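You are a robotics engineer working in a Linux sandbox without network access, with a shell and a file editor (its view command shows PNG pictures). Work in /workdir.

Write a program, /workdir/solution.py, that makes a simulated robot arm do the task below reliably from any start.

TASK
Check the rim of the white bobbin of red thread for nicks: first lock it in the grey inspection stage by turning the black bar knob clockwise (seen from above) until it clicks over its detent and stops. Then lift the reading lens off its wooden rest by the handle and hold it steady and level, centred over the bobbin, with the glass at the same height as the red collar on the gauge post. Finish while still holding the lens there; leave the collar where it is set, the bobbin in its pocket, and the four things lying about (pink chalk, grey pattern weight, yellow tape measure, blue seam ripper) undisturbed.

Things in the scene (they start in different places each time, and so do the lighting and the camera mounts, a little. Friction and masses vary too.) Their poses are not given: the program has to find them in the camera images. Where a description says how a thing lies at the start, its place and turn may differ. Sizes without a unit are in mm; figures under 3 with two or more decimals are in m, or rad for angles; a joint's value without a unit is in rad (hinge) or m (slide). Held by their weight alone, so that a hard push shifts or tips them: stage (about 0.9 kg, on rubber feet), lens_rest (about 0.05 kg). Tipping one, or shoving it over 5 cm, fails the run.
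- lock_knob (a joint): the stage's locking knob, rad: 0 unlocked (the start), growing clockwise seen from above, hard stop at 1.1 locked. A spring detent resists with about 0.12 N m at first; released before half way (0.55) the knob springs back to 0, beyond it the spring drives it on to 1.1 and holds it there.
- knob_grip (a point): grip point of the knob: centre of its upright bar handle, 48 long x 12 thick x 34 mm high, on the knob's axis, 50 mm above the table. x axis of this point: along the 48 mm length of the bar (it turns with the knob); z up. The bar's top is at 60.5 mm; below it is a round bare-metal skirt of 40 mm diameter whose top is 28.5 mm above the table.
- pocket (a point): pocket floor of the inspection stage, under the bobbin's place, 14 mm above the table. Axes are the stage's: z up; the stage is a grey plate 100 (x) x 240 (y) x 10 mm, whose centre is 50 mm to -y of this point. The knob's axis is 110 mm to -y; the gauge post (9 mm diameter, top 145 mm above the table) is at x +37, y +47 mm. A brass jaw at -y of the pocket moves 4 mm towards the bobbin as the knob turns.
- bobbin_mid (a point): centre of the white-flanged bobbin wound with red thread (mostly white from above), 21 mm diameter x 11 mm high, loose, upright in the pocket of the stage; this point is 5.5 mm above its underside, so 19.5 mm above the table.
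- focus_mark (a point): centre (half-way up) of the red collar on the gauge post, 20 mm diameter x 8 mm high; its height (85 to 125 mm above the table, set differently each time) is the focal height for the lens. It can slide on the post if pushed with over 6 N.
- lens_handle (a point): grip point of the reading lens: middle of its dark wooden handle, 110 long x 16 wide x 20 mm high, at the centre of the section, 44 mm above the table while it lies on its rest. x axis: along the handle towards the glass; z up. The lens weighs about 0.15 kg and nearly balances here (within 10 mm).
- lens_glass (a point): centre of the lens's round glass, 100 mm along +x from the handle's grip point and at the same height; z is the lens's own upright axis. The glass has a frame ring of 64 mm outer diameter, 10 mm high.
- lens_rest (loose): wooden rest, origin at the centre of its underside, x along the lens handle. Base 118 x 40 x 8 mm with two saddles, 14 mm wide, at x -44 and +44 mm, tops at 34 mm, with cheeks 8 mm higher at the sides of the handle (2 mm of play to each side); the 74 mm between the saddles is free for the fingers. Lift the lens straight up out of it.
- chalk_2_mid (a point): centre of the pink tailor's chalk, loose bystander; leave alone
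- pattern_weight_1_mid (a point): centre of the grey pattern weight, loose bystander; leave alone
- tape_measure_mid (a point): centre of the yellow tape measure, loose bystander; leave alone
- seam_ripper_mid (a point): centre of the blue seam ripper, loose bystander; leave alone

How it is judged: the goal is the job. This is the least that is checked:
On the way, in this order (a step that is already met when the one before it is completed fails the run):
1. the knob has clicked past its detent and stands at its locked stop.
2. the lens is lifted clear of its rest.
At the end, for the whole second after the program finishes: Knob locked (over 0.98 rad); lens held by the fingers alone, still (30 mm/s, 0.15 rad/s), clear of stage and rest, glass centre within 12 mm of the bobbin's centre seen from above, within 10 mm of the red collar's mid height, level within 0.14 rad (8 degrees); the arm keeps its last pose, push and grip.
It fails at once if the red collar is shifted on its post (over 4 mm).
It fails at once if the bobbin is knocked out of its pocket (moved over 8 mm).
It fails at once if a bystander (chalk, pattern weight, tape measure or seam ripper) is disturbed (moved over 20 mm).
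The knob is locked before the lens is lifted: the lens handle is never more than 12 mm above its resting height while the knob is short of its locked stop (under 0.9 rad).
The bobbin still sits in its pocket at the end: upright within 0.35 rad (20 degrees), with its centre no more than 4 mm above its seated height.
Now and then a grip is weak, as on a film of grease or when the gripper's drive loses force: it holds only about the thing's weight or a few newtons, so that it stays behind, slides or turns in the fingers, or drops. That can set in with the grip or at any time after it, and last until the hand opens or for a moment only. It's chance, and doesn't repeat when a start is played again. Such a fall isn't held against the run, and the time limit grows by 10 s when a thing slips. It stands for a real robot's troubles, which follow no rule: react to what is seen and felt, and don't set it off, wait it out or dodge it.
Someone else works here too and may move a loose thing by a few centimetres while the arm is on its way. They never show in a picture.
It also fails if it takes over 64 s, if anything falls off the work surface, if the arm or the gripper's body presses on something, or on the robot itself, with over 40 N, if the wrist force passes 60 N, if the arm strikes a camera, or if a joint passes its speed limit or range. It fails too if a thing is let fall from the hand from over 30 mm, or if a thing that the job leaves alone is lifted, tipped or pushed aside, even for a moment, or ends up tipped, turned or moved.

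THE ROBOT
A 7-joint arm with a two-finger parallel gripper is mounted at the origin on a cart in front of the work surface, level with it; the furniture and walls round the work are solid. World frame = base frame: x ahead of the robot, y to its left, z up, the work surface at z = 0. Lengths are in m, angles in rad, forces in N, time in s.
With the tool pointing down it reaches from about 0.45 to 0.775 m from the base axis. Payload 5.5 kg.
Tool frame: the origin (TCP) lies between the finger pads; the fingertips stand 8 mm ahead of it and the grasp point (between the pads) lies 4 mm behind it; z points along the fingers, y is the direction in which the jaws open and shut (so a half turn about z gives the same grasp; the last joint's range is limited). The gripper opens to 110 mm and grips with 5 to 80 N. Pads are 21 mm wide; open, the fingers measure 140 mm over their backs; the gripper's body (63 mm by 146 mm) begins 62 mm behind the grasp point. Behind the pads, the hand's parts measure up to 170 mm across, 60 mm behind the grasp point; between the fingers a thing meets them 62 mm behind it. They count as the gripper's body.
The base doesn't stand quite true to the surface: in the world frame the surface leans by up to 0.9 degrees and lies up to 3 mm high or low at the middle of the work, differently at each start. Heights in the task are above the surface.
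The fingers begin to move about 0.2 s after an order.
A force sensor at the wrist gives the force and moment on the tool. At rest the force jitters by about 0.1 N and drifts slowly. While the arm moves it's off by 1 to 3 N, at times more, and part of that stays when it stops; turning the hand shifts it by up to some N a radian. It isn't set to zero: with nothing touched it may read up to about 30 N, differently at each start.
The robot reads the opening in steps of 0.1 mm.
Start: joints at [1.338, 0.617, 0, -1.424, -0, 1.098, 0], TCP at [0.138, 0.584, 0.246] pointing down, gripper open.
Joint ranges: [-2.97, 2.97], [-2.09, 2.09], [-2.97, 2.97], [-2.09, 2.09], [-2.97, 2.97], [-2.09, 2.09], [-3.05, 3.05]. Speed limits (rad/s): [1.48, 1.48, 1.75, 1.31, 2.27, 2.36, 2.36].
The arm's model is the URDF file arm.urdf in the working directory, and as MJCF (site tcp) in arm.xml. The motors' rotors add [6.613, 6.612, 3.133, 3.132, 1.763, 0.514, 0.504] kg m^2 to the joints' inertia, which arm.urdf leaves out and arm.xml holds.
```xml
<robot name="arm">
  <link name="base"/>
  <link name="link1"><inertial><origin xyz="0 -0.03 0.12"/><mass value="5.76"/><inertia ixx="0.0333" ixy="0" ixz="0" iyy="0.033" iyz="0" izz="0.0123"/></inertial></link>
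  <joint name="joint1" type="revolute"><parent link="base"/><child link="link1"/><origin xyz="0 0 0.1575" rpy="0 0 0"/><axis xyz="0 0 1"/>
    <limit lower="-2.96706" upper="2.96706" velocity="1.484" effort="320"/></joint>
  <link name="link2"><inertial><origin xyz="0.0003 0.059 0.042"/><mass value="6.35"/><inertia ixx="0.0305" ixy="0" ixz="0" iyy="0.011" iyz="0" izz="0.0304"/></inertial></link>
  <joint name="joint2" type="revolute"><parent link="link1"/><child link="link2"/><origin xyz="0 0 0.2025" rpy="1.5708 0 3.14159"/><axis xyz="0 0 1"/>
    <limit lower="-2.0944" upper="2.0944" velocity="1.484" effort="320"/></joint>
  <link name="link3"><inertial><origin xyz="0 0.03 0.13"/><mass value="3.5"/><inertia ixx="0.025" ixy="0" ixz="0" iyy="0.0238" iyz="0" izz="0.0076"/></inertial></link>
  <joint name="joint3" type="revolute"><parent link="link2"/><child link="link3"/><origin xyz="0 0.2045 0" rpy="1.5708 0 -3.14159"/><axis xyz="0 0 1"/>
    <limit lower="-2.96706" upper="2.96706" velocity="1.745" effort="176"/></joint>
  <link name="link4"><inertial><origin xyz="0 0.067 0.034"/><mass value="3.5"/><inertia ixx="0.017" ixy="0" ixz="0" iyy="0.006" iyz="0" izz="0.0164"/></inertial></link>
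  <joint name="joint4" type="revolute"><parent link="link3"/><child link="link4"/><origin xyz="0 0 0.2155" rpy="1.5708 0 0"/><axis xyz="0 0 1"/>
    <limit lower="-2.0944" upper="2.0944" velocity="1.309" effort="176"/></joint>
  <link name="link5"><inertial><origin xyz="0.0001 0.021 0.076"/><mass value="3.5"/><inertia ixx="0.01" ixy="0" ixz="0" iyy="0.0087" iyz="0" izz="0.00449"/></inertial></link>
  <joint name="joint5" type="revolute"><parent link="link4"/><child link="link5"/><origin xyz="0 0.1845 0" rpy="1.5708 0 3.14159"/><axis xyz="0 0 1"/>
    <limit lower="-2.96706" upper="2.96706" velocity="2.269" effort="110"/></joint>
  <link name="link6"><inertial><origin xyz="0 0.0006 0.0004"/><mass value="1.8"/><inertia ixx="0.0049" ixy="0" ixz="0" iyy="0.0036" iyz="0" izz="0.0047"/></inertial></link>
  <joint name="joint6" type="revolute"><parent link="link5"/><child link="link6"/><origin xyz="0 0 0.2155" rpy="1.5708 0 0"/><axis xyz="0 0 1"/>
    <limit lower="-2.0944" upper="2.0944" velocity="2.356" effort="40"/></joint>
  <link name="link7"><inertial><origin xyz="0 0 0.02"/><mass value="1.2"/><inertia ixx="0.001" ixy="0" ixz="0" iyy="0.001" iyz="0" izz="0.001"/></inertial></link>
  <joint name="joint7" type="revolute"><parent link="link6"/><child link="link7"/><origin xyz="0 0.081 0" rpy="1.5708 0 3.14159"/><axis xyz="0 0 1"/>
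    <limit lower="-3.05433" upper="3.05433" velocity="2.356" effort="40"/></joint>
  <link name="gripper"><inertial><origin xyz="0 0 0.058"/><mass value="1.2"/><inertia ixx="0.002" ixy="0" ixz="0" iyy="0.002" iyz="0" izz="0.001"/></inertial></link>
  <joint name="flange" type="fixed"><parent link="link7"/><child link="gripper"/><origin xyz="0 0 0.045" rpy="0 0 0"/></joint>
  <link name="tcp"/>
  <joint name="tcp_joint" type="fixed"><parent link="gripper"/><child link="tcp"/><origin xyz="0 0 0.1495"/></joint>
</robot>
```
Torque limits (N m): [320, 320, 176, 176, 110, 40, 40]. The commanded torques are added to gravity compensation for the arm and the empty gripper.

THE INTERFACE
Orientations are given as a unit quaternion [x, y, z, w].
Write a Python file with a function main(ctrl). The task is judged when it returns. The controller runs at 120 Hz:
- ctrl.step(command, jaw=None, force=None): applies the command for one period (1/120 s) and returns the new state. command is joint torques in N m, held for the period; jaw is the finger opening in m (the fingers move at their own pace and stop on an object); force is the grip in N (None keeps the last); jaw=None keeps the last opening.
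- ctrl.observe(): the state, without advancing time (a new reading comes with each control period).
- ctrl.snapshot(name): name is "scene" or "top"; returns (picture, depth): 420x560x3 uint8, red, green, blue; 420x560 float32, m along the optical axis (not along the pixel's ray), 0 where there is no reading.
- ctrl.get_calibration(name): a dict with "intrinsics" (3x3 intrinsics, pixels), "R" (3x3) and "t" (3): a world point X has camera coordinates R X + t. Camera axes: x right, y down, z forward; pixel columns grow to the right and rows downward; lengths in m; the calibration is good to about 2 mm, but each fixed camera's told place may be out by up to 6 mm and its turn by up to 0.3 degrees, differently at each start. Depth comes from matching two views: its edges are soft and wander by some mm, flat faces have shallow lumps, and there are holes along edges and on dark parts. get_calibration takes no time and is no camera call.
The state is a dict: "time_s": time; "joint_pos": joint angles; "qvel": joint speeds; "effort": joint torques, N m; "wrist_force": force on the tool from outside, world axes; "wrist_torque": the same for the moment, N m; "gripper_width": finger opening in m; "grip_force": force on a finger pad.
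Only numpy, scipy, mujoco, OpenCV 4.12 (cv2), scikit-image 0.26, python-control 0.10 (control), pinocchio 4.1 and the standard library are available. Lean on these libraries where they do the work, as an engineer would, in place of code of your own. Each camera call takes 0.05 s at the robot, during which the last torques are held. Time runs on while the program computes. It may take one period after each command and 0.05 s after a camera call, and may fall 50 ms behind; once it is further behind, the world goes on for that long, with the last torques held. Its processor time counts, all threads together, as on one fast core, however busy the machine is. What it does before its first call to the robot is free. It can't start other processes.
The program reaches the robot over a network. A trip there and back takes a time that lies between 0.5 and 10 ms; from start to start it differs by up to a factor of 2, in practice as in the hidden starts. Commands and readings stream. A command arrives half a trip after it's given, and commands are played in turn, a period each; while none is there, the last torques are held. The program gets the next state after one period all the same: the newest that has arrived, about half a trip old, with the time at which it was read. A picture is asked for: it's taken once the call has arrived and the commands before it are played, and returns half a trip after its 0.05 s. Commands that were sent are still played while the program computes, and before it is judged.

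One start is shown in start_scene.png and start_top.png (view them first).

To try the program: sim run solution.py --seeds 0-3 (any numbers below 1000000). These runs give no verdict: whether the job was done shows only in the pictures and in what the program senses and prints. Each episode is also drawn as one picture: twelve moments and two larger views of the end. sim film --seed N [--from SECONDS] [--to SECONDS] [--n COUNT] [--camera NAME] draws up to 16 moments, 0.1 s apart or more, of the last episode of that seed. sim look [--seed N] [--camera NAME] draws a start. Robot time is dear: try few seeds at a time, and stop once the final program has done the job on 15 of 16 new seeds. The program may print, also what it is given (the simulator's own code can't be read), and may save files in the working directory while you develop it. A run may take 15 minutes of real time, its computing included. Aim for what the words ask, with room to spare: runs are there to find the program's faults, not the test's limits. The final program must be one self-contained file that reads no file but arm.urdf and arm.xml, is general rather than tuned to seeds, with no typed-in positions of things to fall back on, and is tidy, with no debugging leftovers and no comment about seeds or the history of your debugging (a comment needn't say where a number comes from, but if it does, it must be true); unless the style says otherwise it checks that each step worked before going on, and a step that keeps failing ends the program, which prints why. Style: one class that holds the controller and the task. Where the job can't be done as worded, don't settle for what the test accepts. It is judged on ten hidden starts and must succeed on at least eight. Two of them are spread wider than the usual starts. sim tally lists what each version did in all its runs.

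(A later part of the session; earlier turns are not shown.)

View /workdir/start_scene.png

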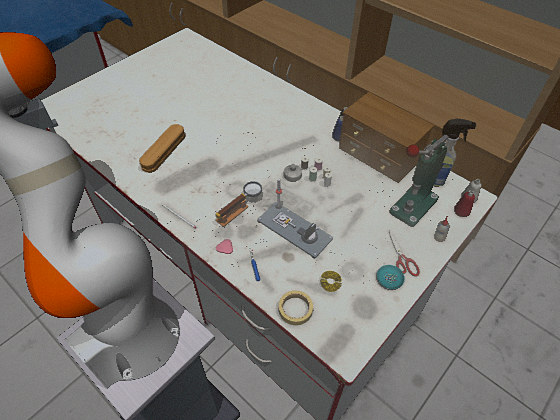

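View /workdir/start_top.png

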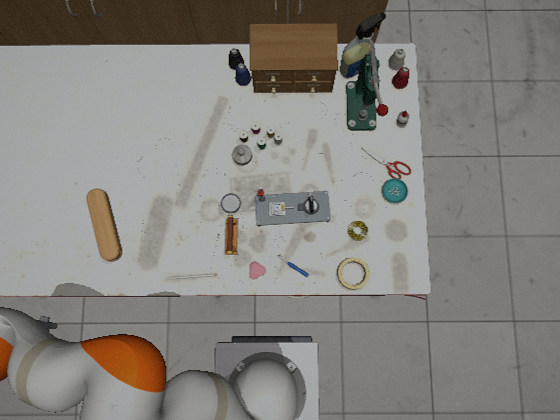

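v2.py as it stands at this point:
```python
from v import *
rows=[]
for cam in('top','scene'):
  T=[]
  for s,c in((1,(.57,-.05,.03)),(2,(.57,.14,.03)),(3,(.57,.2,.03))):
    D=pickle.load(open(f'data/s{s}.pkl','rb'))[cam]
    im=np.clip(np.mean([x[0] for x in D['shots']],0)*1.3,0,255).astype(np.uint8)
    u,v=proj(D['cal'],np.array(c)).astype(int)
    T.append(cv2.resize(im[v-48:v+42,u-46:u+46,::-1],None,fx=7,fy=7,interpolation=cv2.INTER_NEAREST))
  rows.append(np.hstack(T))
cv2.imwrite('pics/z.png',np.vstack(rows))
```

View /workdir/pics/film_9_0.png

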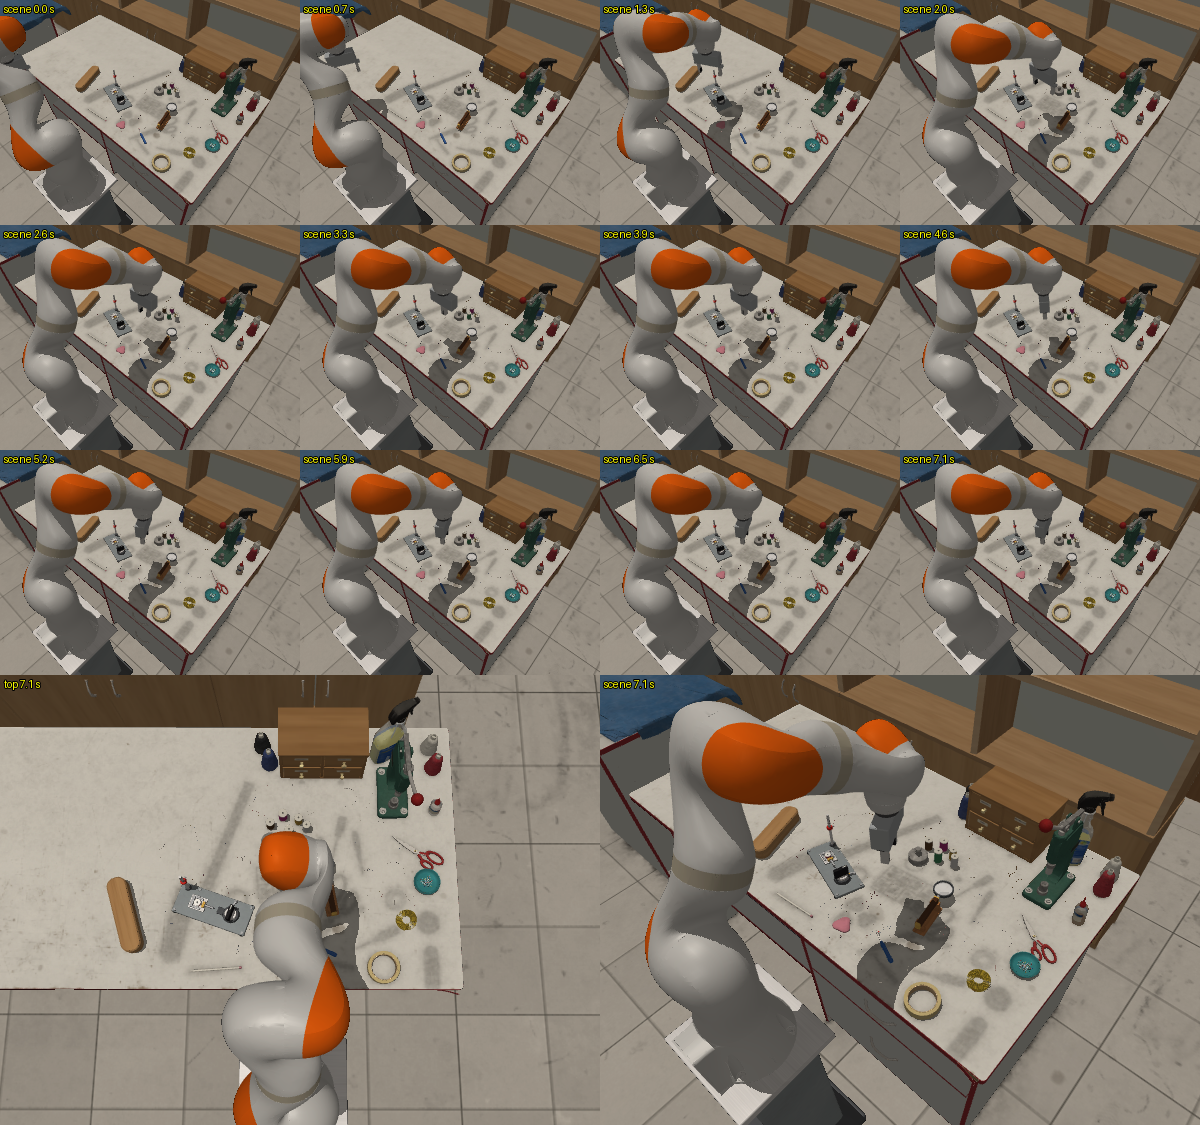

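```bash
cd /workdir; cat > solution.py <<'E'
"""Lock the inspection stage, then hold the reading lens over the bobbin.

Everything is worked out in the table frame (the world frame leaned to match the
work surface). A pose is [x, y, z, yaw, pitch, roll]. The hand frame has its origin
at the grasp point, z up along the fingers and y along the jaws' travel.

Things are found by fitting their known shapes to both cameras' pictures. Gripping
the knob tells where it really is, which takes out the cameras' mounting errors.
"""
import itertools
import time
from types import SimpleNamespace

import cv2
import mujoco
import numpy as np
from scipy.optimize import differential_evolution
from scipy.spatial.transform import Rotation

DT = 1 / 120
BANDWIDTH = 16.0                       # of the joint servo, rad/s
IK_JOINTS = [0, 1, 3, 4, 5, 6]         # joint 3 stays put, which keeps the elbow up
HAND_IN_TOOL = np.array([[-1, 0, 0, 0], [0, 1, 0, 0], [0, 0, -1, -0.004], [0, 0, 0, 1]])
FINGERTIP = 0.012                      # below the grasp point
TRAVEL_Z = 0.19                        # fingers and lens pass over the gauge post
CAMERAS = ("top", "scene")
WORK_MIDDLE = np.array([0.6, 0.0, 0.0])
WORK_HALF_SIZE = np.array([0.26, 0.52])

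# Stage frame: origin on the table under the knob's axis.
PLATE_MIDDLE = np.array([0.0, 0.060, 0.012])
PLATE_HALF_SIZE = (0.050, 0.120)
POCKET = np.array([0.0, 0.110, 0.0])
POST = np.array([0.037, 0.157, 0.0])
POST_TOP = 0.145
KNOB_GRIP_Z = 0.050
KNOB_THICKNESS = 0.012
KNOB_STOP = 1.1

# Lens frame: origin in the middle of the handle, x towards the glass.
GLASS = np.array([0.100, 0.0, 0.0])
HANDLE_WIDTH = 0.016
LENS_REST_Z = 0.044

MIN_STAGE_SCORE = 1.0
MIN_LENS_SCORE = 1.0
TRIES = 4


class Failure(Exception):
    """A step that cannot be completed."""


def wrap(angle, period=2 * np.pi):
    return (angle + period / 2) % period - period / 2


def pose_of(x=0.0, y=0.0, z=0.0, yaw=0.0, pitch=0.0, roll=0.0):
    return np.array([x, y, z, yaw, pitch, roll])


def to_frame(pose):
    """4x4 transform of a pose, or a stack of them."""
    frame = np.zeros(pose.shape[:-1] + (4, 4))
    frame[..., :3, :3] = Rotation.from_euler("ZYX", pose[..., 3:]).as_matrix()
    frame[..., :3, 3] = pose[..., :3]
    frame[..., 3, 3] = 1
    return frame


def to_pose(frame):
    return np.r_[frame[:3, 3], Rotation.from_matrix(frame[:3, :3]).as_euler("ZYX")]


def place(pose, points):
    frame = to_frame(pose)
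    return points @ frame[:3, :3].T + frame[:3, 3]


def at_height(pose, z):
    return np.r_[pose[:2], z, pose[3:]]


def lattice(xs, ys, zs):
    return np.array(list(itertools.product(xs, ys, zs)), float)


def circle(radius, z, count):
    angles = np.linspace(0, 2 * np.pi, count, endpoint=False)
    return np.c_[radius * np.cos(angles), radius * np.sin(angles), np.full(count, z)]


def plate_outline(offset, count):
    """Points along the plate's four top edges, moved outwards by offset."""
    x, y = PLATE_HALF_SIZE
    sides = lattice([-x - offset, x + offset], np.linspace(-0.85, 0.85, 2 * count) * y, [0])
    ends = lattice(np.linspace(-0.65, 0.65, count) * x, [-y - offset, y + offset], [0])
    return np.vstack([sides, ends]) + PLATE_MIDDLE


def ramp(value, low, high):
    return np.clip((value - low) / (high - low), 0, 1)


def evidence(values):
    """Mean over the cameras and points in sight, shrunk when few of them are."""
    seen = np.isfinite(values).sum(axis=(0, 2))
    return np.nansum(values, axis=(0, 2)) / np.maximum(seen, 0.6 * values.shape[2])


class BobbinInspection:
    def __init__(self, ctrl):
        cv2.setNumThreads(1)
        self.model = mujoco.MjModel.from_xml_path("arm.xml")
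        self.model.opt.gravity[:] = 0
        self.data = mujoco.MjData(self.model)
        self.ctrl = ctrl
        self.state = ctrl.observe()
        self.last_tick = time.process_time()
        self.table = np.eye(4)         # table frame in the world
        self.q_ref = np.array(self.state["joint_pos"])
        self.qvel_ref = np.zeros(7)
        self.load_torque = np.zeros(7)
        self.target = self.hand()
        self.home = self.target.copy()
        self.jaw = self.grip = None
        self.wrench = self.raw_wrench()
        self.wrench_zero = self.wrench.copy()
        self.cameras = {}
        self.views = []
        self.stage = self.lens = self.collar_z = None
        self.grasp = None              # lens frame in the hand frame

    # ------------------------------------------------------------------ control

    def kinematics(self, q):
        """Hand frame in the world."""
        self.data.qpos[:] = q
        mujoco.mj_kinematics(self.model, self.data)
        tool = np.eye(4)
        tool[:3, :3] = self.data.site("tcp").xmat.reshape(3, 3)
        tool[:3, 3] = self.data.site("tcp").xpos
        return tool @ HAND_IN_TOOL

    def hand(self):
        return to_pose(np.linalg.inv(self.table) @ self.kinematics(self.state["joint_pos"]))

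    def solve_ik(self, pose):
        """Joint angles for a hand pose close to the present one."""
        goal = self.table @ to_frame(pose)
        q = self.q_ref.copy()
        jacobian = np.zeros((6, 7))
        for _ in range(2):
            frame = self.kinematics(q)
            mujoco.mj_comPos(self.model, self.data)
            mujoco.mj_jac(self.model, self.data, jacobian[:3], jacobian[3:],
                          frame[:3, 3].copy(), self.model.body("gripper").id)
            turn = Rotation.from_matrix(goal[:3, :3] @ frame[:3, :3].T).as_rotvec()
            error = np.r_[goal[:3, 3] - frame[:3, 3], turn]
            q[IK_JOINTS] += np.linalg.solve(jacobian[:, IK_JOINTS], error)
        if np.any(np.abs(q) > self.model.jnt_range[:, 1] - 0.015) or q[3] > -0.25:
            raise Failure("the hand's path leads out of the arm's reach")
        return q

    def raw_wrench(self):
        return np.r_[self.state["wrist_force"], self.state["wrist_torque"]]

    def contact(self):
        """Smoothed force and moment on the hand since the last tare."""
        return self.wrench - self.wrench_zero

    def tare(self):
        readings = []
        for _ in range(18):
            self.tick()
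            readings.append(self.raw_wrench())
        self.wrench_zero = np.mean(readings, axis=0)

    def send(self, torque):
        self.state = self.ctrl.step(torque, jaw=self.jaw, force=self.grip)
        self.wrench += 0.3 * (self.raw_wrench() - self.wrench)
        self.last_tick = time.process_time()

    def tick(self):
        """One period of computed-torque control towards the target pose."""
        q_ref = self.solve_ik(self.target)
        qvel_ref = (q_ref - self.q_ref) / DT
        qacc_ref = np.clip((qvel_ref - self.qvel_ref) / DT, -8, 8)
        spring = BANDWIDTH ** 2 * (self.q_ref - self.state["joint_pos"])
        damper = 1.7 * BANDWIDTH * (self.qvel_ref - self.state["qvel"])
        self.q_ref, self.qvel_ref = q_ref, qvel_ref
        self.data.qpos[:] = self.state["joint_pos"]
        self.data.qvel[:] = self.state["qvel"]
        self.data.qacc[:] = qacc_ref + spring + damper
        mujoco.mj_inverse(self.model, self.data)
        spring_torque = np.zeros(7)
        mujoco.mj_mulM(self.model, self.data, spring_torque, spring)
        self.load_torque = np.clip(self.load_torque + 2.5 * DT * spring_torque, -3, 3)
        self.send(self.data.qfrc_inverse + self.load_torque)

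    def keep_servoing(self):
        """Called between pieces of a long computation so that the arm stays put."""
        if time.process_time() - self.last_tick > 0.7 * DT:
            self.tick()

    def wait(self, seconds):
        for _ in range(round(seconds / DT)):
            self.tick()

    def move(self, goal, speed=0.45, stop=None):
        """Minimum-jerk move that arcs round the base. False if stop() cut it short."""
        def polar(pose):
            bearing = np.arctan2(pose[1], pose[0])
            return np.r_[np.hypot(*pose[:2]), bearing, pose[2], wrap(pose[3] - bearing), pose[4:]]

        start = polar(self.target)
        change = polar(goal) - start
        length = np.linalg.norm(change[:3] * [1, start[0], 1])
        turn = np.abs(change[3:]).max()
        duration = max(1.875 * length / speed, 1.875 * abs(change[1]) / 1.15, 1.875 * turn / 1.7,
                       np.sqrt(5.8 * length / 1.5), np.sqrt(5.8 * turn / 6), 0.15)
        braking_time = max(0.03, 0.5 * speed)
        phase, rate, stopped = 0.0, 1.0, False
        while phase < 1 and rate > 0:
            phase = min(1.0, phase + rate * DT / duration)
            share = phase ** 3 * (10 - 15 * phase + 6 * phase ** 2)
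            radius, bearing, z, yaw, pitch, roll = start + share * change
            self.target = pose_of(radius * np.cos(bearing), radius * np.sin(bearing), z,
                                  yaw + bearing, pitch, roll)
            self.tick()
            stopped = stopped or (stop is not None and stop())
            if stopped:
                rate -= DT / braking_time
        return not stopped

    def rise(self, z=TRAVEL_Z):
        if self.target[2] < z - 0.001:
            self.move(at_height(self.target, z))

    def descend(self, goal, speed=0.09, limit=6.0):
        """Guarded move. False if the hand met something on the way."""
        self.tare()
        return self.move(goal, speed, stop=lambda: np.linalg.norm(self.contact()[:3]) > limit)

    def give_way(self, force, deadband):
        """Let the target drift sideways with a force on the hand, for one period."""
        size = np.linalg.norm(force)
        if size > deadband:
            self.target[:2] += DT * min(0.0015 * (size - deadband), 0.02) * force / size

    def centre_jaws(self, seconds, closing_speed=0.0):
        """Give way along the jaws' travel, so that the hand centres on a fixed part."""
        across = to_frame(self.target)[:2, 1]
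        for _ in range(round(seconds / DT)):
            self.jaw = max(0.0, self.jaw - closing_speed * DT)
            self.give_way(across * (across @ self.contact()[:2]) * 1.5, 0.6)
            self.tick()

    def jaws_at(self, width):
        return abs(self.state["gripper_width"] - width) < 0.003

    # --------------------------------------------------------------- perception

    def snapshot(self, name):
        self.send(self.load_torque)    # held during the call, so free of servo noise
        picture, depth = self.ctrl.snapshot(name)
        self.state = self.ctrl.observe()
        self.tick()
        return picture, depth

    def calibrate_table(self):
        """Fit the work surface in each camera and refer the cameras to the table frame."""
        leans = []
        for name in CAMERAS:
            told = self.ctrl.get_calibration(name)
            intrinsics, turn, shift = (np.array(told[key]) for key in ("intrinsics", "R", "t"))
            picture, depth = self.snapshot(name)
            rows, columns = np.indices(depth.shape)
            pixels = np.dstack([columns, rows, np.ones_like(rows)]).astype(np.float32)
            rays = cv2.transform(pixels, turn.T @ np.linalg.inv(intrinsics))
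            eye = -turn.T @ shift - WORK_MIDDLE
            points = eye + rays[::2, ::2] * depth[::2, ::2, None]
            near = np.all(np.abs(points) < np.r_[WORK_HALF_SIZE, 0.035], axis=2)
            design, heights = np.c_[points[near][:, :2], np.ones(near.sum())], points[near][:, 2]
            flat = np.ones(len(heights), bool)
            for _ in range(4):
                plane = np.linalg.lstsq(design[flat], heights[flat], rcond=None)[0]
                flat = np.abs(design @ plane - heights) < 0.009
            leans.append([plane[1], -plane[0], 0])
            lean = Rotation.from_rotvec(leans[-1]).as_matrix()
            self.cameras[name] = SimpleNamespace(
                eye=lean.T @ eye + WORK_MIDDLE, projection=intrinsics @ turn @ lean,
                rays=cv2.transform(rays, lean.T * eye[2] / (eye[2] - plane[2])),
                white=np.median(picture[::2, ::2][near], axis=0).astype(np.float32))
        self.table[:3, :3] = Rotation.from_rotvec(np.mean(leans, axis=0)).as_matrix()
        self.table[:3, 3] = WORK_MIDDLE - self.table[:3, :3] @ WORK_MIDDLE
        self.target = to_pose(np.linalg.inv(self.table) @ self.kinematics(self.q_ref))

    def arm_mask(self, camera, height):
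        """Pixels hidden by the hand (from its pose) or the arm (from its height)."""
        hand, half = self.hand(), self.state["gripper_width"] / 2
        mask = cv2.dilate(np.uint8(height > max(0.2, hand[2] + 0.1)), np.ones((5, 5), np.uint8))
        boxes = [lattice([-0.033, 0.033], [-0.078, 0.078], [0.058, 0.15])]
        for side in (-1, 1):
            boxes.append(lattice([-0.012, 0.012], [side * half, side * (half + 0.016)],
                                 [-FINGERTIP, 0.06]))
        for box in boxes:
            pixels = (place(hand, box) - camera.eye) @ camera.projection.T
            corners = np.int32(np.round(pixels[:, :2] / pixels[:, 2:]))
            cv2.fillConvexPoly(mask, cv2.convexHull(corners), 1)
        return cv2.morphologyEx(mask, cv2.MORPH_CLOSE, np.ones((5, 5), np.uint8)) > 0

    def look(self, names=CAMERAS):
        """Take pictures and turn them into feature maps, NaN where the arm is in the way."""
        self.views = []
        for name in names:
            camera = self.cameras[name]
            picture, depth = self.snapshot(name)
            depth = np.where(depth > 0, depth, np.float32("nan"))
            height = camera.rays[..., 2] * depth + np.float32(camera.eye[2])
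            colour = picture / camera.white
            colour[self.arm_mask(camera, height)] = np.nan
            self.keep_servoing()
            red, green, blue = cv2.split(colour)
            self.views.append(SimpleNamespace(
                camera=camera, depth=depth, height=np.where(np.isnan(red), red, height),
                light=np.log((red + green + blue) / 3 + 0.08),
                wood=ramp((red - green) / (red + green + 0.05), 0.05, 0.11),
                brass=ramp((2 * green - red - blue) / (green + 0.4), 0.04, 0.25),
                red=ramp((red - 2 * green + blue) / (red + 0.15), 0.2, 0.5)))
            self.keep_servoing()

    @staticmethod
    def sample(views, feature, frames, points):
        """A feature at model points, indexed by camera, candidate frame and point."""
        values = []
        for view in views:
            to_pixels = view.camera.projection @ np.c_[np.eye(3), -view.camera.eye] @ frames
            pixels = np.float32(to_pixels.reshape(-1, 4) @ np.c_[points, np.ones(len(points))].T)
            values.append(cv2.remap(getattr(view, feature), pixels[0::3] / pixels[2::3],
                                    pixels[1::3] / pixels[2::3], cv2.INTER_LINEAR,
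                                    borderValue=np.nan))
        return np.array(values)

    def stage_score(self, views, frames, rough=False):
        """How well candidate frames match the stage; a rough score forgives small errors."""
        def probe(feature, points):
            return self.sample(views, feature, frames, points)

        border = probe("light", plate_outline(0.009, 4)) - probe("light", plate_outline(-0.009, 4))
        bar = lattice([-0.004, 0.004], [-0.002, 0.002], [0.05, 0.058])
        knob = probe("light", circle(0.04, 0.012, 8)) - probe("light", bar)
        bobbin = (probe("light", POCKET + circle(0.007, 0.024, 8))
                  - probe("light", POCKET + circle(0.04, 0.012, 8)))
        post = POST + lattice([-0.005, 0.005], [-0.005, 0.005], np.linspace(0.085, 0.125, 5))
        score = (0.6 * evidence(np.clip(border / 0.15, -1, 1))
                 + 0.2 * evidence(ramp(knob, 0, 0.3))
                 + 0.2 * evidence(ramp(bobbin, 0, 0.15))
                 + 0.2 * ramp(evidence(probe("red", post)), 0, 0.1))
        if rough:
            return score
        plate, inner, outer = (probe("light", plate_outline(offset, 12))
                               for offset in (-0.007, -0.003, 0.001))
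        edge = ramp(abs(outer - plate), 0.02, 0.25) - ramp(abs(inner - plate), 0.02, 0.25)
        return score + evidence(edge)

    def lens_score(self, views, frames, rough=False):
        """How well candidate frames match the lens; a rough score forgives small errors."""
        def probe(feature, points):
            return self.sample(views, feature, frames, points)

        handle = lattice(np.linspace(-0.044, 0.044, 8), [-0.004, 0.004], [0.008])
        surface = np.vstack([handle[::2], GLASS + circle(0.015, 0.003, 8)])
        heights = frames[:, 2, :3] @ surface.T + frames[:, 2, 3:]
        score = (0.5 * evidence(probe("wood", handle))
                 - 0.5 * evidence(probe("wood", GLASS + circle(0.02, 0.003, 8)))
                 + 0.4 * evidence(ramp(abs(probe("height", surface) - heights), 0.03, 0.01)))
        if rough:
            rim = np.min([probe("light", GLASS + circle(radius, 0.003, 10))
                          for radius in (0.024, 0.028, 0.032, 0.036)], axis=0)
            glass = probe("light", GLASS + circle(0.015, 0.003, 10))
            return score + 0.6 * evidence(ramp(glass - rim, 0, 0.4))
        rim = (probe("light", GLASS + circle(0.0245, 0.0035, 32))
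               - probe("light", GLASS + circle(0.030, 0.0035, 32)))
        caps = lattice([-0.056, -0.052, 0.054, 0.057], [-0.005, 0, 0.005], [0.009])
        return score + evidence(np.tanh(rim / 0.8)) + 0.5 * evidence(probe("brass", caps))

    def fit(self, score, frame, spread, views=None):
        """Best frame within spread (a pose, in the thing's own axes) of frame, and its score."""
        free = spread > 0

        def frames(shares):
            steps = np.zeros((len(shares), 6))
            steps[:, free] = shares * spread[free]
            return frame @ to_frame(steps)

        def cost(shares):
            self.keep_servoing()
            return -score(views or self.views, frames(shares.T))

        count = int(free.sum())
        result = differential_evolution(
            cost, [(-1, 1)] * count, x0=np.zeros(count), popsize=16, maxiter=8 * count, tol=0.001,
            recombination=0.9, mutation=(0.4, 0.8), vectorized=True, updating="deferred",
            polish=False, rng=0)
        return frames(result.x[None])[0], -result.fun

    def candidates(self, select, heights):
        """Level poses at every yaw, on the places in the work area that select(view) picks."""
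        places = []
        for view in self.views:
            chosen = select(view)
            points = view.camera.eye + view.camera.rays[chosen] * view.depth[chosen][:, None]
            inside = np.all(np.abs(points - WORK_MIDDLE)[:, :2] < WORK_HALF_SIZE, axis=1)
            places.append(points[inside, :2])
        places = np.unique(np.round(np.vstack(places) / 0.01), axis=0) * 0.01
        turns = lattice(heights, np.linspace(-np.pi, np.pi, 60, endpoint=False), [0])
        return np.c_[np.repeat(places, len(turns), axis=0), np.tile(turns, (len(places), 1)),
                     np.zeros(len(places) * len(turns))]

    def search(self, score, poses, last, spread):
        """Refine the most promising of the poses and the last known one; keep the better."""
        starts = [] if last is None else [last]
        rough = []
        for first in range(0, len(poses), 300):
            rough.extend(score(self.views, to_frame(poses[first:first + 300]), rough=True))
            self.keep_servoing()
        if rough:
            starts.append(poses[np.argmax(rough)])
        fits = [self.fit(score, to_frame(start), spread) for start in starts]
        frame, quality = max(fits, key=lambda fit: fit[1], default=(np.eye(4), 0.0))
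        return to_pose(frame), quality

    def find_stage(self):
        """Update the stage's pose from the last look. False if it is not seen."""
        def dark_knob(view):
            return (abs(view.height - KNOB_GRIP_Z) < 0.018) & (view.light < -0.5) & (view.wood < 0.5)

        pose, quality = self.search(self.stage_score, self.candidates(dark_knob, [0]), self.stage,
                                    pose_of(x=0.014, y=0.014, yaw=0.12))
        if quality > MIN_STAGE_SCORE:
            self.stage = pose
        return quality > MIN_STAGE_SCORE

    def align_cameras(self):
        """Shift the cameras so that they agree on where the stage is."""
        poses = np.array([to_pose(self.fit(self.stage_score, to_frame(self.stage),
                                           pose_of(x=0.02, y=0.02, yaw=0.1), [view])[0])
                          for view in self.views])
        middles = np.array([place(pose, PLATE_MIDDLE) for pose in poses])
        for view, middle in zip(self.views, middles):
            view.camera.eye += middles.mean(axis=0) - middle
        self.stage[:2] = poses[:, :2].mean(axis=0)

    def measure_collar(self):
        """Height of the red collar, from its two flanks beside the post in the slanting view."""
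        view = self.views[CAMERAS.index("scene")]
        foot = place(self.stage, POST)
        sight = foot - view.camera.eye
        heights = np.arange(0.06, 0.15, 0.001)
        frames = to_frame(np.array([pose_of(*foot[:2], z, np.arctan2(sight[1], sight[0]))
                                    for z in heights]))
        flanks = lattice([0], [-0.009, -0.0075, -0.006, 0.006, 0.0075, 0.009], [0])
        redness = evidence(self.sample([view], "red", frames, flanks))
        if redness.max() < 0.3:
            raise Failure("the red collar is not seen on the gauge post")
        return np.average(heights, weights=np.maximum(redness - 0.25 * redness.max(), 0))

    def knob_angle(self):
        """The knob's clockwise turn as seen in the last look."""
        angles = np.arange(-0.4, 1.5, 0.02)
        frames = to_frame(self.stage - np.outer(angles, pose_of(yaw=1)))
        bar = lattice(np.linspace(-0.023, 0.023, 12), [-0.005, 0, 0.005], [0.04, 0.05, 0.06])
        return angles[np.argmin(evidence(self.sample(self.views, "light", frames, bar)))]

    def find_lens(self):
        def wooden(view):
            return (view.wood > 0.7) & (abs(view.height - 0.05) < 0.015) & (view.light < -0.45)

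        pose, quality = self.search(self.lens_score, self.candidates(wooden, [LENS_REST_Z]), self.lens,
                                    pose_of(x=0.012, y=0.01, yaw=0.12))
        if quality > MIN_LENS_SCORE:
            self.lens = pose
        return quality > MIN_LENS_SCORE
E
cat > off.py <<'E'
import pickle,sys,time,numpy as np,cv2
from solution import *
np.set_printoptions(precision=4,suppress=True,linewidth=170)
class Fake:
    def __init__(s,D): s.D=D;s.k=0;s.st=dict(time_s=0,joint_pos=np.array([1.338,.617,0,-1.424,0,1.098,0]),qvel=np.zeros(7),wrist_force=np.zeros(3),wrist_torque=np.zeros(3),gripper_width=.11,grip_force=0)
    def observe(s): return s.st
    def step(s,*a,**k): return s.st
    def get_calibration(s,n): return s.D[n]['cal']
    def snapshot(s,n): return s.D[n]['shots'][s.k]
def draw(im,cam,pts,half=45,z=5):
    p=(pts-cam.eye)@cam.projection.T;p=p[:,:2]/p[:,2:];u,v=((p.min(0)+p.max(0))/2).astype(int)
    im=cv2.copyMakeBorder(im,100,100,100,100,0)
    o=cv2.resize(im[v-half+100:v+half+100,u-half+100:u+half+100,::-1],None,fx=z,fy=z,interpolation=cv2.INTER_NEAREST);o=cv2.convertScaleAbs(o,alpha=1.3)
    for a in (p-[u-half,v-half]+.5)*z: cv2.circle(o,tuple(a.astype(int)),1,(0,255,0),-1)
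    return o
def spts(B): return place(B.stage,np.vstack([plate_outline(0,8),POCKET+circle(.0105,.025,10),POST+circle(.01,B.collar_z,10),POST+[0,0,.145],POST+[0,0,.012],lattice([-.024,.024],[-.006,.006],[.0605])]))
LP=np.vstack([GLASS+circle(.03,.005,20),lattice(np.linspace(-.055,.055,8),[-.008,.008],[.01])])
class Off(BobbinInspection):
    def keep_servoing(s):pass
    def fit(s,*a,**k):
        r=super().fit(*a,**k);print('    fit',to_pose(r[0]),round(r[1],2));return r
if __name__=='__main__':
  T=[]
  for s in range(8):
    D=pickle.load(open(f'data/s{s}.pkl','rb'));B=Off(Fake(D));t=[time.process_time()]
    for f in(B.calibrate_table,B.look,B.find_stage,B.align_cameras,B.find_stage,B.find_lens): f();t.append(time.process_time())
    for v in B.views:B.fit(B.lens_score,to_frame(B.lens),pose_of(.01,.01,0,.1),[v])
    B.fit(B.lens_score,to_frame(B.lens),pose_of(.01,.01,.01,.1,.2,.2))
    B.collar_z=B.measure_collar();print(s,B.collar_z,B.knob_angle(),np.diff(t))
    T.append(np.hstack([draw(D[n]['shots'][0][0],B.cameras[n],p) for p in(spts(B),place(B.lens,LP)) for n in CAMERAS]))
  cv2.imwrite('pics/z.png',np.vstack(T[::2]));print(B.home)
E
OMP_NUM_THREADS=1 python3 off.py
```

View /workdir/pics/z.png

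```text
    fit [ 0.5243  0.1981  0.     -0.3357  0.      0.    ] 1.57
    fit [ 0.5304  0.1958  0.     -0.3361  0.      0.    ] 1.53
    fit [ 0.5241  0.1982  0.     -0.338   0.      0.    ] 1.66
    fit [ 0.5271  0.1971  0.     -0.3379  0.      0.    ] 1.6
    fit [ 0.5271  0.1969  0.     -0.3377  0.      0.    ] 1.6
    fit [ 0.5786 -0.1119  0.044   0.1699  0.      0.    ] 1.74
    fit [ 0.5778 -0.1117  0.044   0.1674  0.      0.    ] 1.73
    fit [ 0.5804 -0.112   0.044   0.1745  0.      0.    ] 1.86
    fit [ 0.5782 -0.1122  0.0432  0.1696 -0.0324 -0.0084] 1.78
0 0.0943631489186767 -0.05999999999999972 [0.0306 0.0136 0.0681 0.0433 0.0944 0.0383]
    fit [ 0.6085 -0.1162  0.      0.307   0.      0.    ] 1.46
    fit [ 0.6048 -0.1114  0.      0.3102  0.      0.    ] 1.8
    fit [ 0.6112 -0.123   0.      0.3095  0.      0.    ] 1.94
    fit [ 0.608  -0.1172  0.      0.3096  0.      0.    ] 1.87
    fit [ 0.6082 -0.1171  0.      0.3111  0.      0.    ] 1.87
    fit [ 0.5408  0.3599  0.044  -0.0712  0.      0.    ] 1.77
    fit [ 0.5408  0.3591  0.044  -0.0753  0.      0.    ] 1.72
    fit [ 0.541   0.3625  0.044  -0.0787  0.      0.    ] 1.97
    fit [ 0.5397  0.3597  0.0455 -0.0859 -0.0159 -0.0189] 1.82
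1 0.11270169459657971 -0.07999999999999974 [0.0251 0.0107 0.0502 0.032  0.0601 0.042 ]
    fit [ 0.5732  0.1047  0.     -0.265   0.      0.    ] 1.33
    fit [ 0.582   0.1014  0.     -0.2834  0.      0.    ] 1.63
    fit [ 0.5725  0.1059  0.     -0.2776  0.      0.    ] 1.61
    fit [ 0.5771  0.1041  0.     -0.2823  0.      0.    ] 1.61
    fit [ 0.5771  0.1041  0.     -0.2822  0.      0.    ] 1.61
    fit [ 0.6069 -0.0506  0.044  -0.3701  0.      0.    ] 1.92
    fit [ 0.608  -0.0478  0.044  -0.3997  0.      0.    ] 1.78
    fit [ 0.607  -0.0512  0.044  -0.3647  0.      0.    ] 2.11
    fit [ 0.6078 -0.0487  0.0403 -0.3951 -0.0459 -0.0256] 1.96
2 0.11252079401052675 3.3306690738754696e-16 [0.0241 0.0099 0.0557 0.0351 0.0722 0.0405]
    fit [ 0.6261 -0.236   0.      0.0636  0.      0.    ] 1.74
    fit [ 0.6271 -0.2428  0.      0.0596  0.      0.    ] 1.78
    fit [ 0.6247 -0.2356  0.      0.0581  0.      0.    ] 1.95
    fit [ 0.626  -0.2392  0.      0.0588  0.      0.    ] 1.87
    fit [ 0.6259 -0.2393  0.      0.0588  0.      0.    ] 1.87
    fit [ 0.5475  0.2093  0.044  -0.2851  0.      0.    ] 1.69
    fit [ 0.5466  0.212   0.044  -0.2861  0.      0.    ] 1.74
    fit [ 0.5472  0.2055  0.044  -0.2719  0.      0.    ] 2.01
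    fit [ 0.5496  0.2113  0.0372 -0.2836 -0.0232 -0.0344] 1.79
3 0.11418036077657484 0.060000000000000386 [0.0259 0.0097 0.0549 0.0385 0.0713 0.0398]
    fit [ 0.5501  0.1556  0.     -0.2949  0.      0.    ] 1.67
    fit [ 0.5518  0.1551  0.     -0.2881  0.      0.    ] 1.58
    fit [ 0.5499  0.1557  0.     -0.2959  0.      0.    ] 1.81
    fit [ 0.5507  0.1555  0.     -0.2944  0.      0.    ] 1.69
    fit [ 0.5508  0.1554  0.     -0.2945  0.      0.    ] 1.69
    fit [ 0.5894 -0.1609  0.044  -0.275   0.      0.    ] 1.52
    fit [ 0.5874 -0.1609  0.044  -0.2736  0.      0.    ] 1.7
    fit [ 0.5936 -0.1601  0.044  -0.2753  0.      0.    ] 1.87
    fit [ 0.5879 -0.1614  0.0466 -0.2811 -0.0254 -0.0649] 1.6
4 0.127269949134965 -0.07999999999999974 [0.0249 0.0104 0.0558 0.0329 0.077  0.0386]
    fit [ 0.5507 -0.1175  0.     -0.1516  0.      0.    ] 1.84
    fit [ 0.5502 -0.12    0.     -0.1558  0.      0.    ] 1.76
    fit [ 0.551  -0.1176  0.     -0.1497  0.      0.    ] 1.99
    fit [ 0.5507 -0.1187  0.     -0.1508  0.      0.    ] 1.87
    fit [ 0.5507 -0.1188  0.     -0.1505  0.      0.    ] 1.87
    fit [ 0.5729  0.1784  0.044  -0.3713  0.      0.    ] 1.86
    fit [ 0.5734  0.181   0.044  -0.3847  0.      0.    ] 1.79
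    fit [ 0.5722  0.1764  0.044  -0.3664  0.      0.    ] 2.1
    fit [ 0.5746  0.1806  0.0376 -0.3843 -0.0366 -0.0372] 1.95
5 0.10733378243935424 -0.019999999999999685 [0.0266 0.0132 0.0577 0.0368 0.0672 0.0414]
    fit [ 0.4816  0.2125  0.     -0.0817  0.      0.    ] 1.56
    fit [ 0.4806  0.2138  0.     -0.085   0.      0.    ] 1.63
    fit [ 0.4831  0.2195  0.     -0.0789  0.      0.    ] 1.89
    fit [ 0.4819  0.2166  0.     -0.0795  0.      0.    ] 1.75
    fit [ 0.4818  0.2166  0.     -0.0798  0.      0.    ] 1.75
    fit [ 0.571  -0.0413  0.044  -0.1467  0.      0.    ] 1.67
    fit [ 0.5703 -0.0417  0.044  -0.1478  0.      0.    ] 1.52
    fit [ 0.5716 -0.0417  0.044  -0.1349  0.      0.    ] 1.88
    fit [ 0.5702 -0.0415  0.0435 -0.1523 -0.0343 -0.0591] 1.71
6 0.10703946548778596 -0.0399999999999997 [0.0241 0.0109 0.0579 0.0292 0.0736 0.0379]
    fit [ 0.5191 -0.0581  0.     -0.1923  0.      0.    ] 1.57
    fit [ 0.5273 -0.0542  0.     -0.1924  0.      0.    ] 1.59
    fit [ 0.5178 -0.0575  0.     -0.1991  0.      0.    ] 1.93
    fit [ 0.5226 -0.056   0.     -0.196   0.      0.    ] 1.75
    fit [ 0.5225 -0.056   0.     -0.1974  0.      0.    ] 1.75
    fit [0.4865 0.3522 0.044  0.2387 0.     0.    ] 1.75
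    fit [0.4858 0.3516 0.044  0.2423 0.     0.    ] 1.81
    fit [0.4889 0.3527 0.044  0.2483 0.     0.    ] 1.85
    fit [ 0.4857  0.3506  0.0463  0.2377 -0.0187 -0.076 ] 1.81
7 0.08906318759601443 0.04000000000000037 [0.037  0.0108 0.0572 0.0297 0.0727 0.0366]
[ 0.1385  0.5841  0.2498  1.338  -0.0026  0.    ]
```

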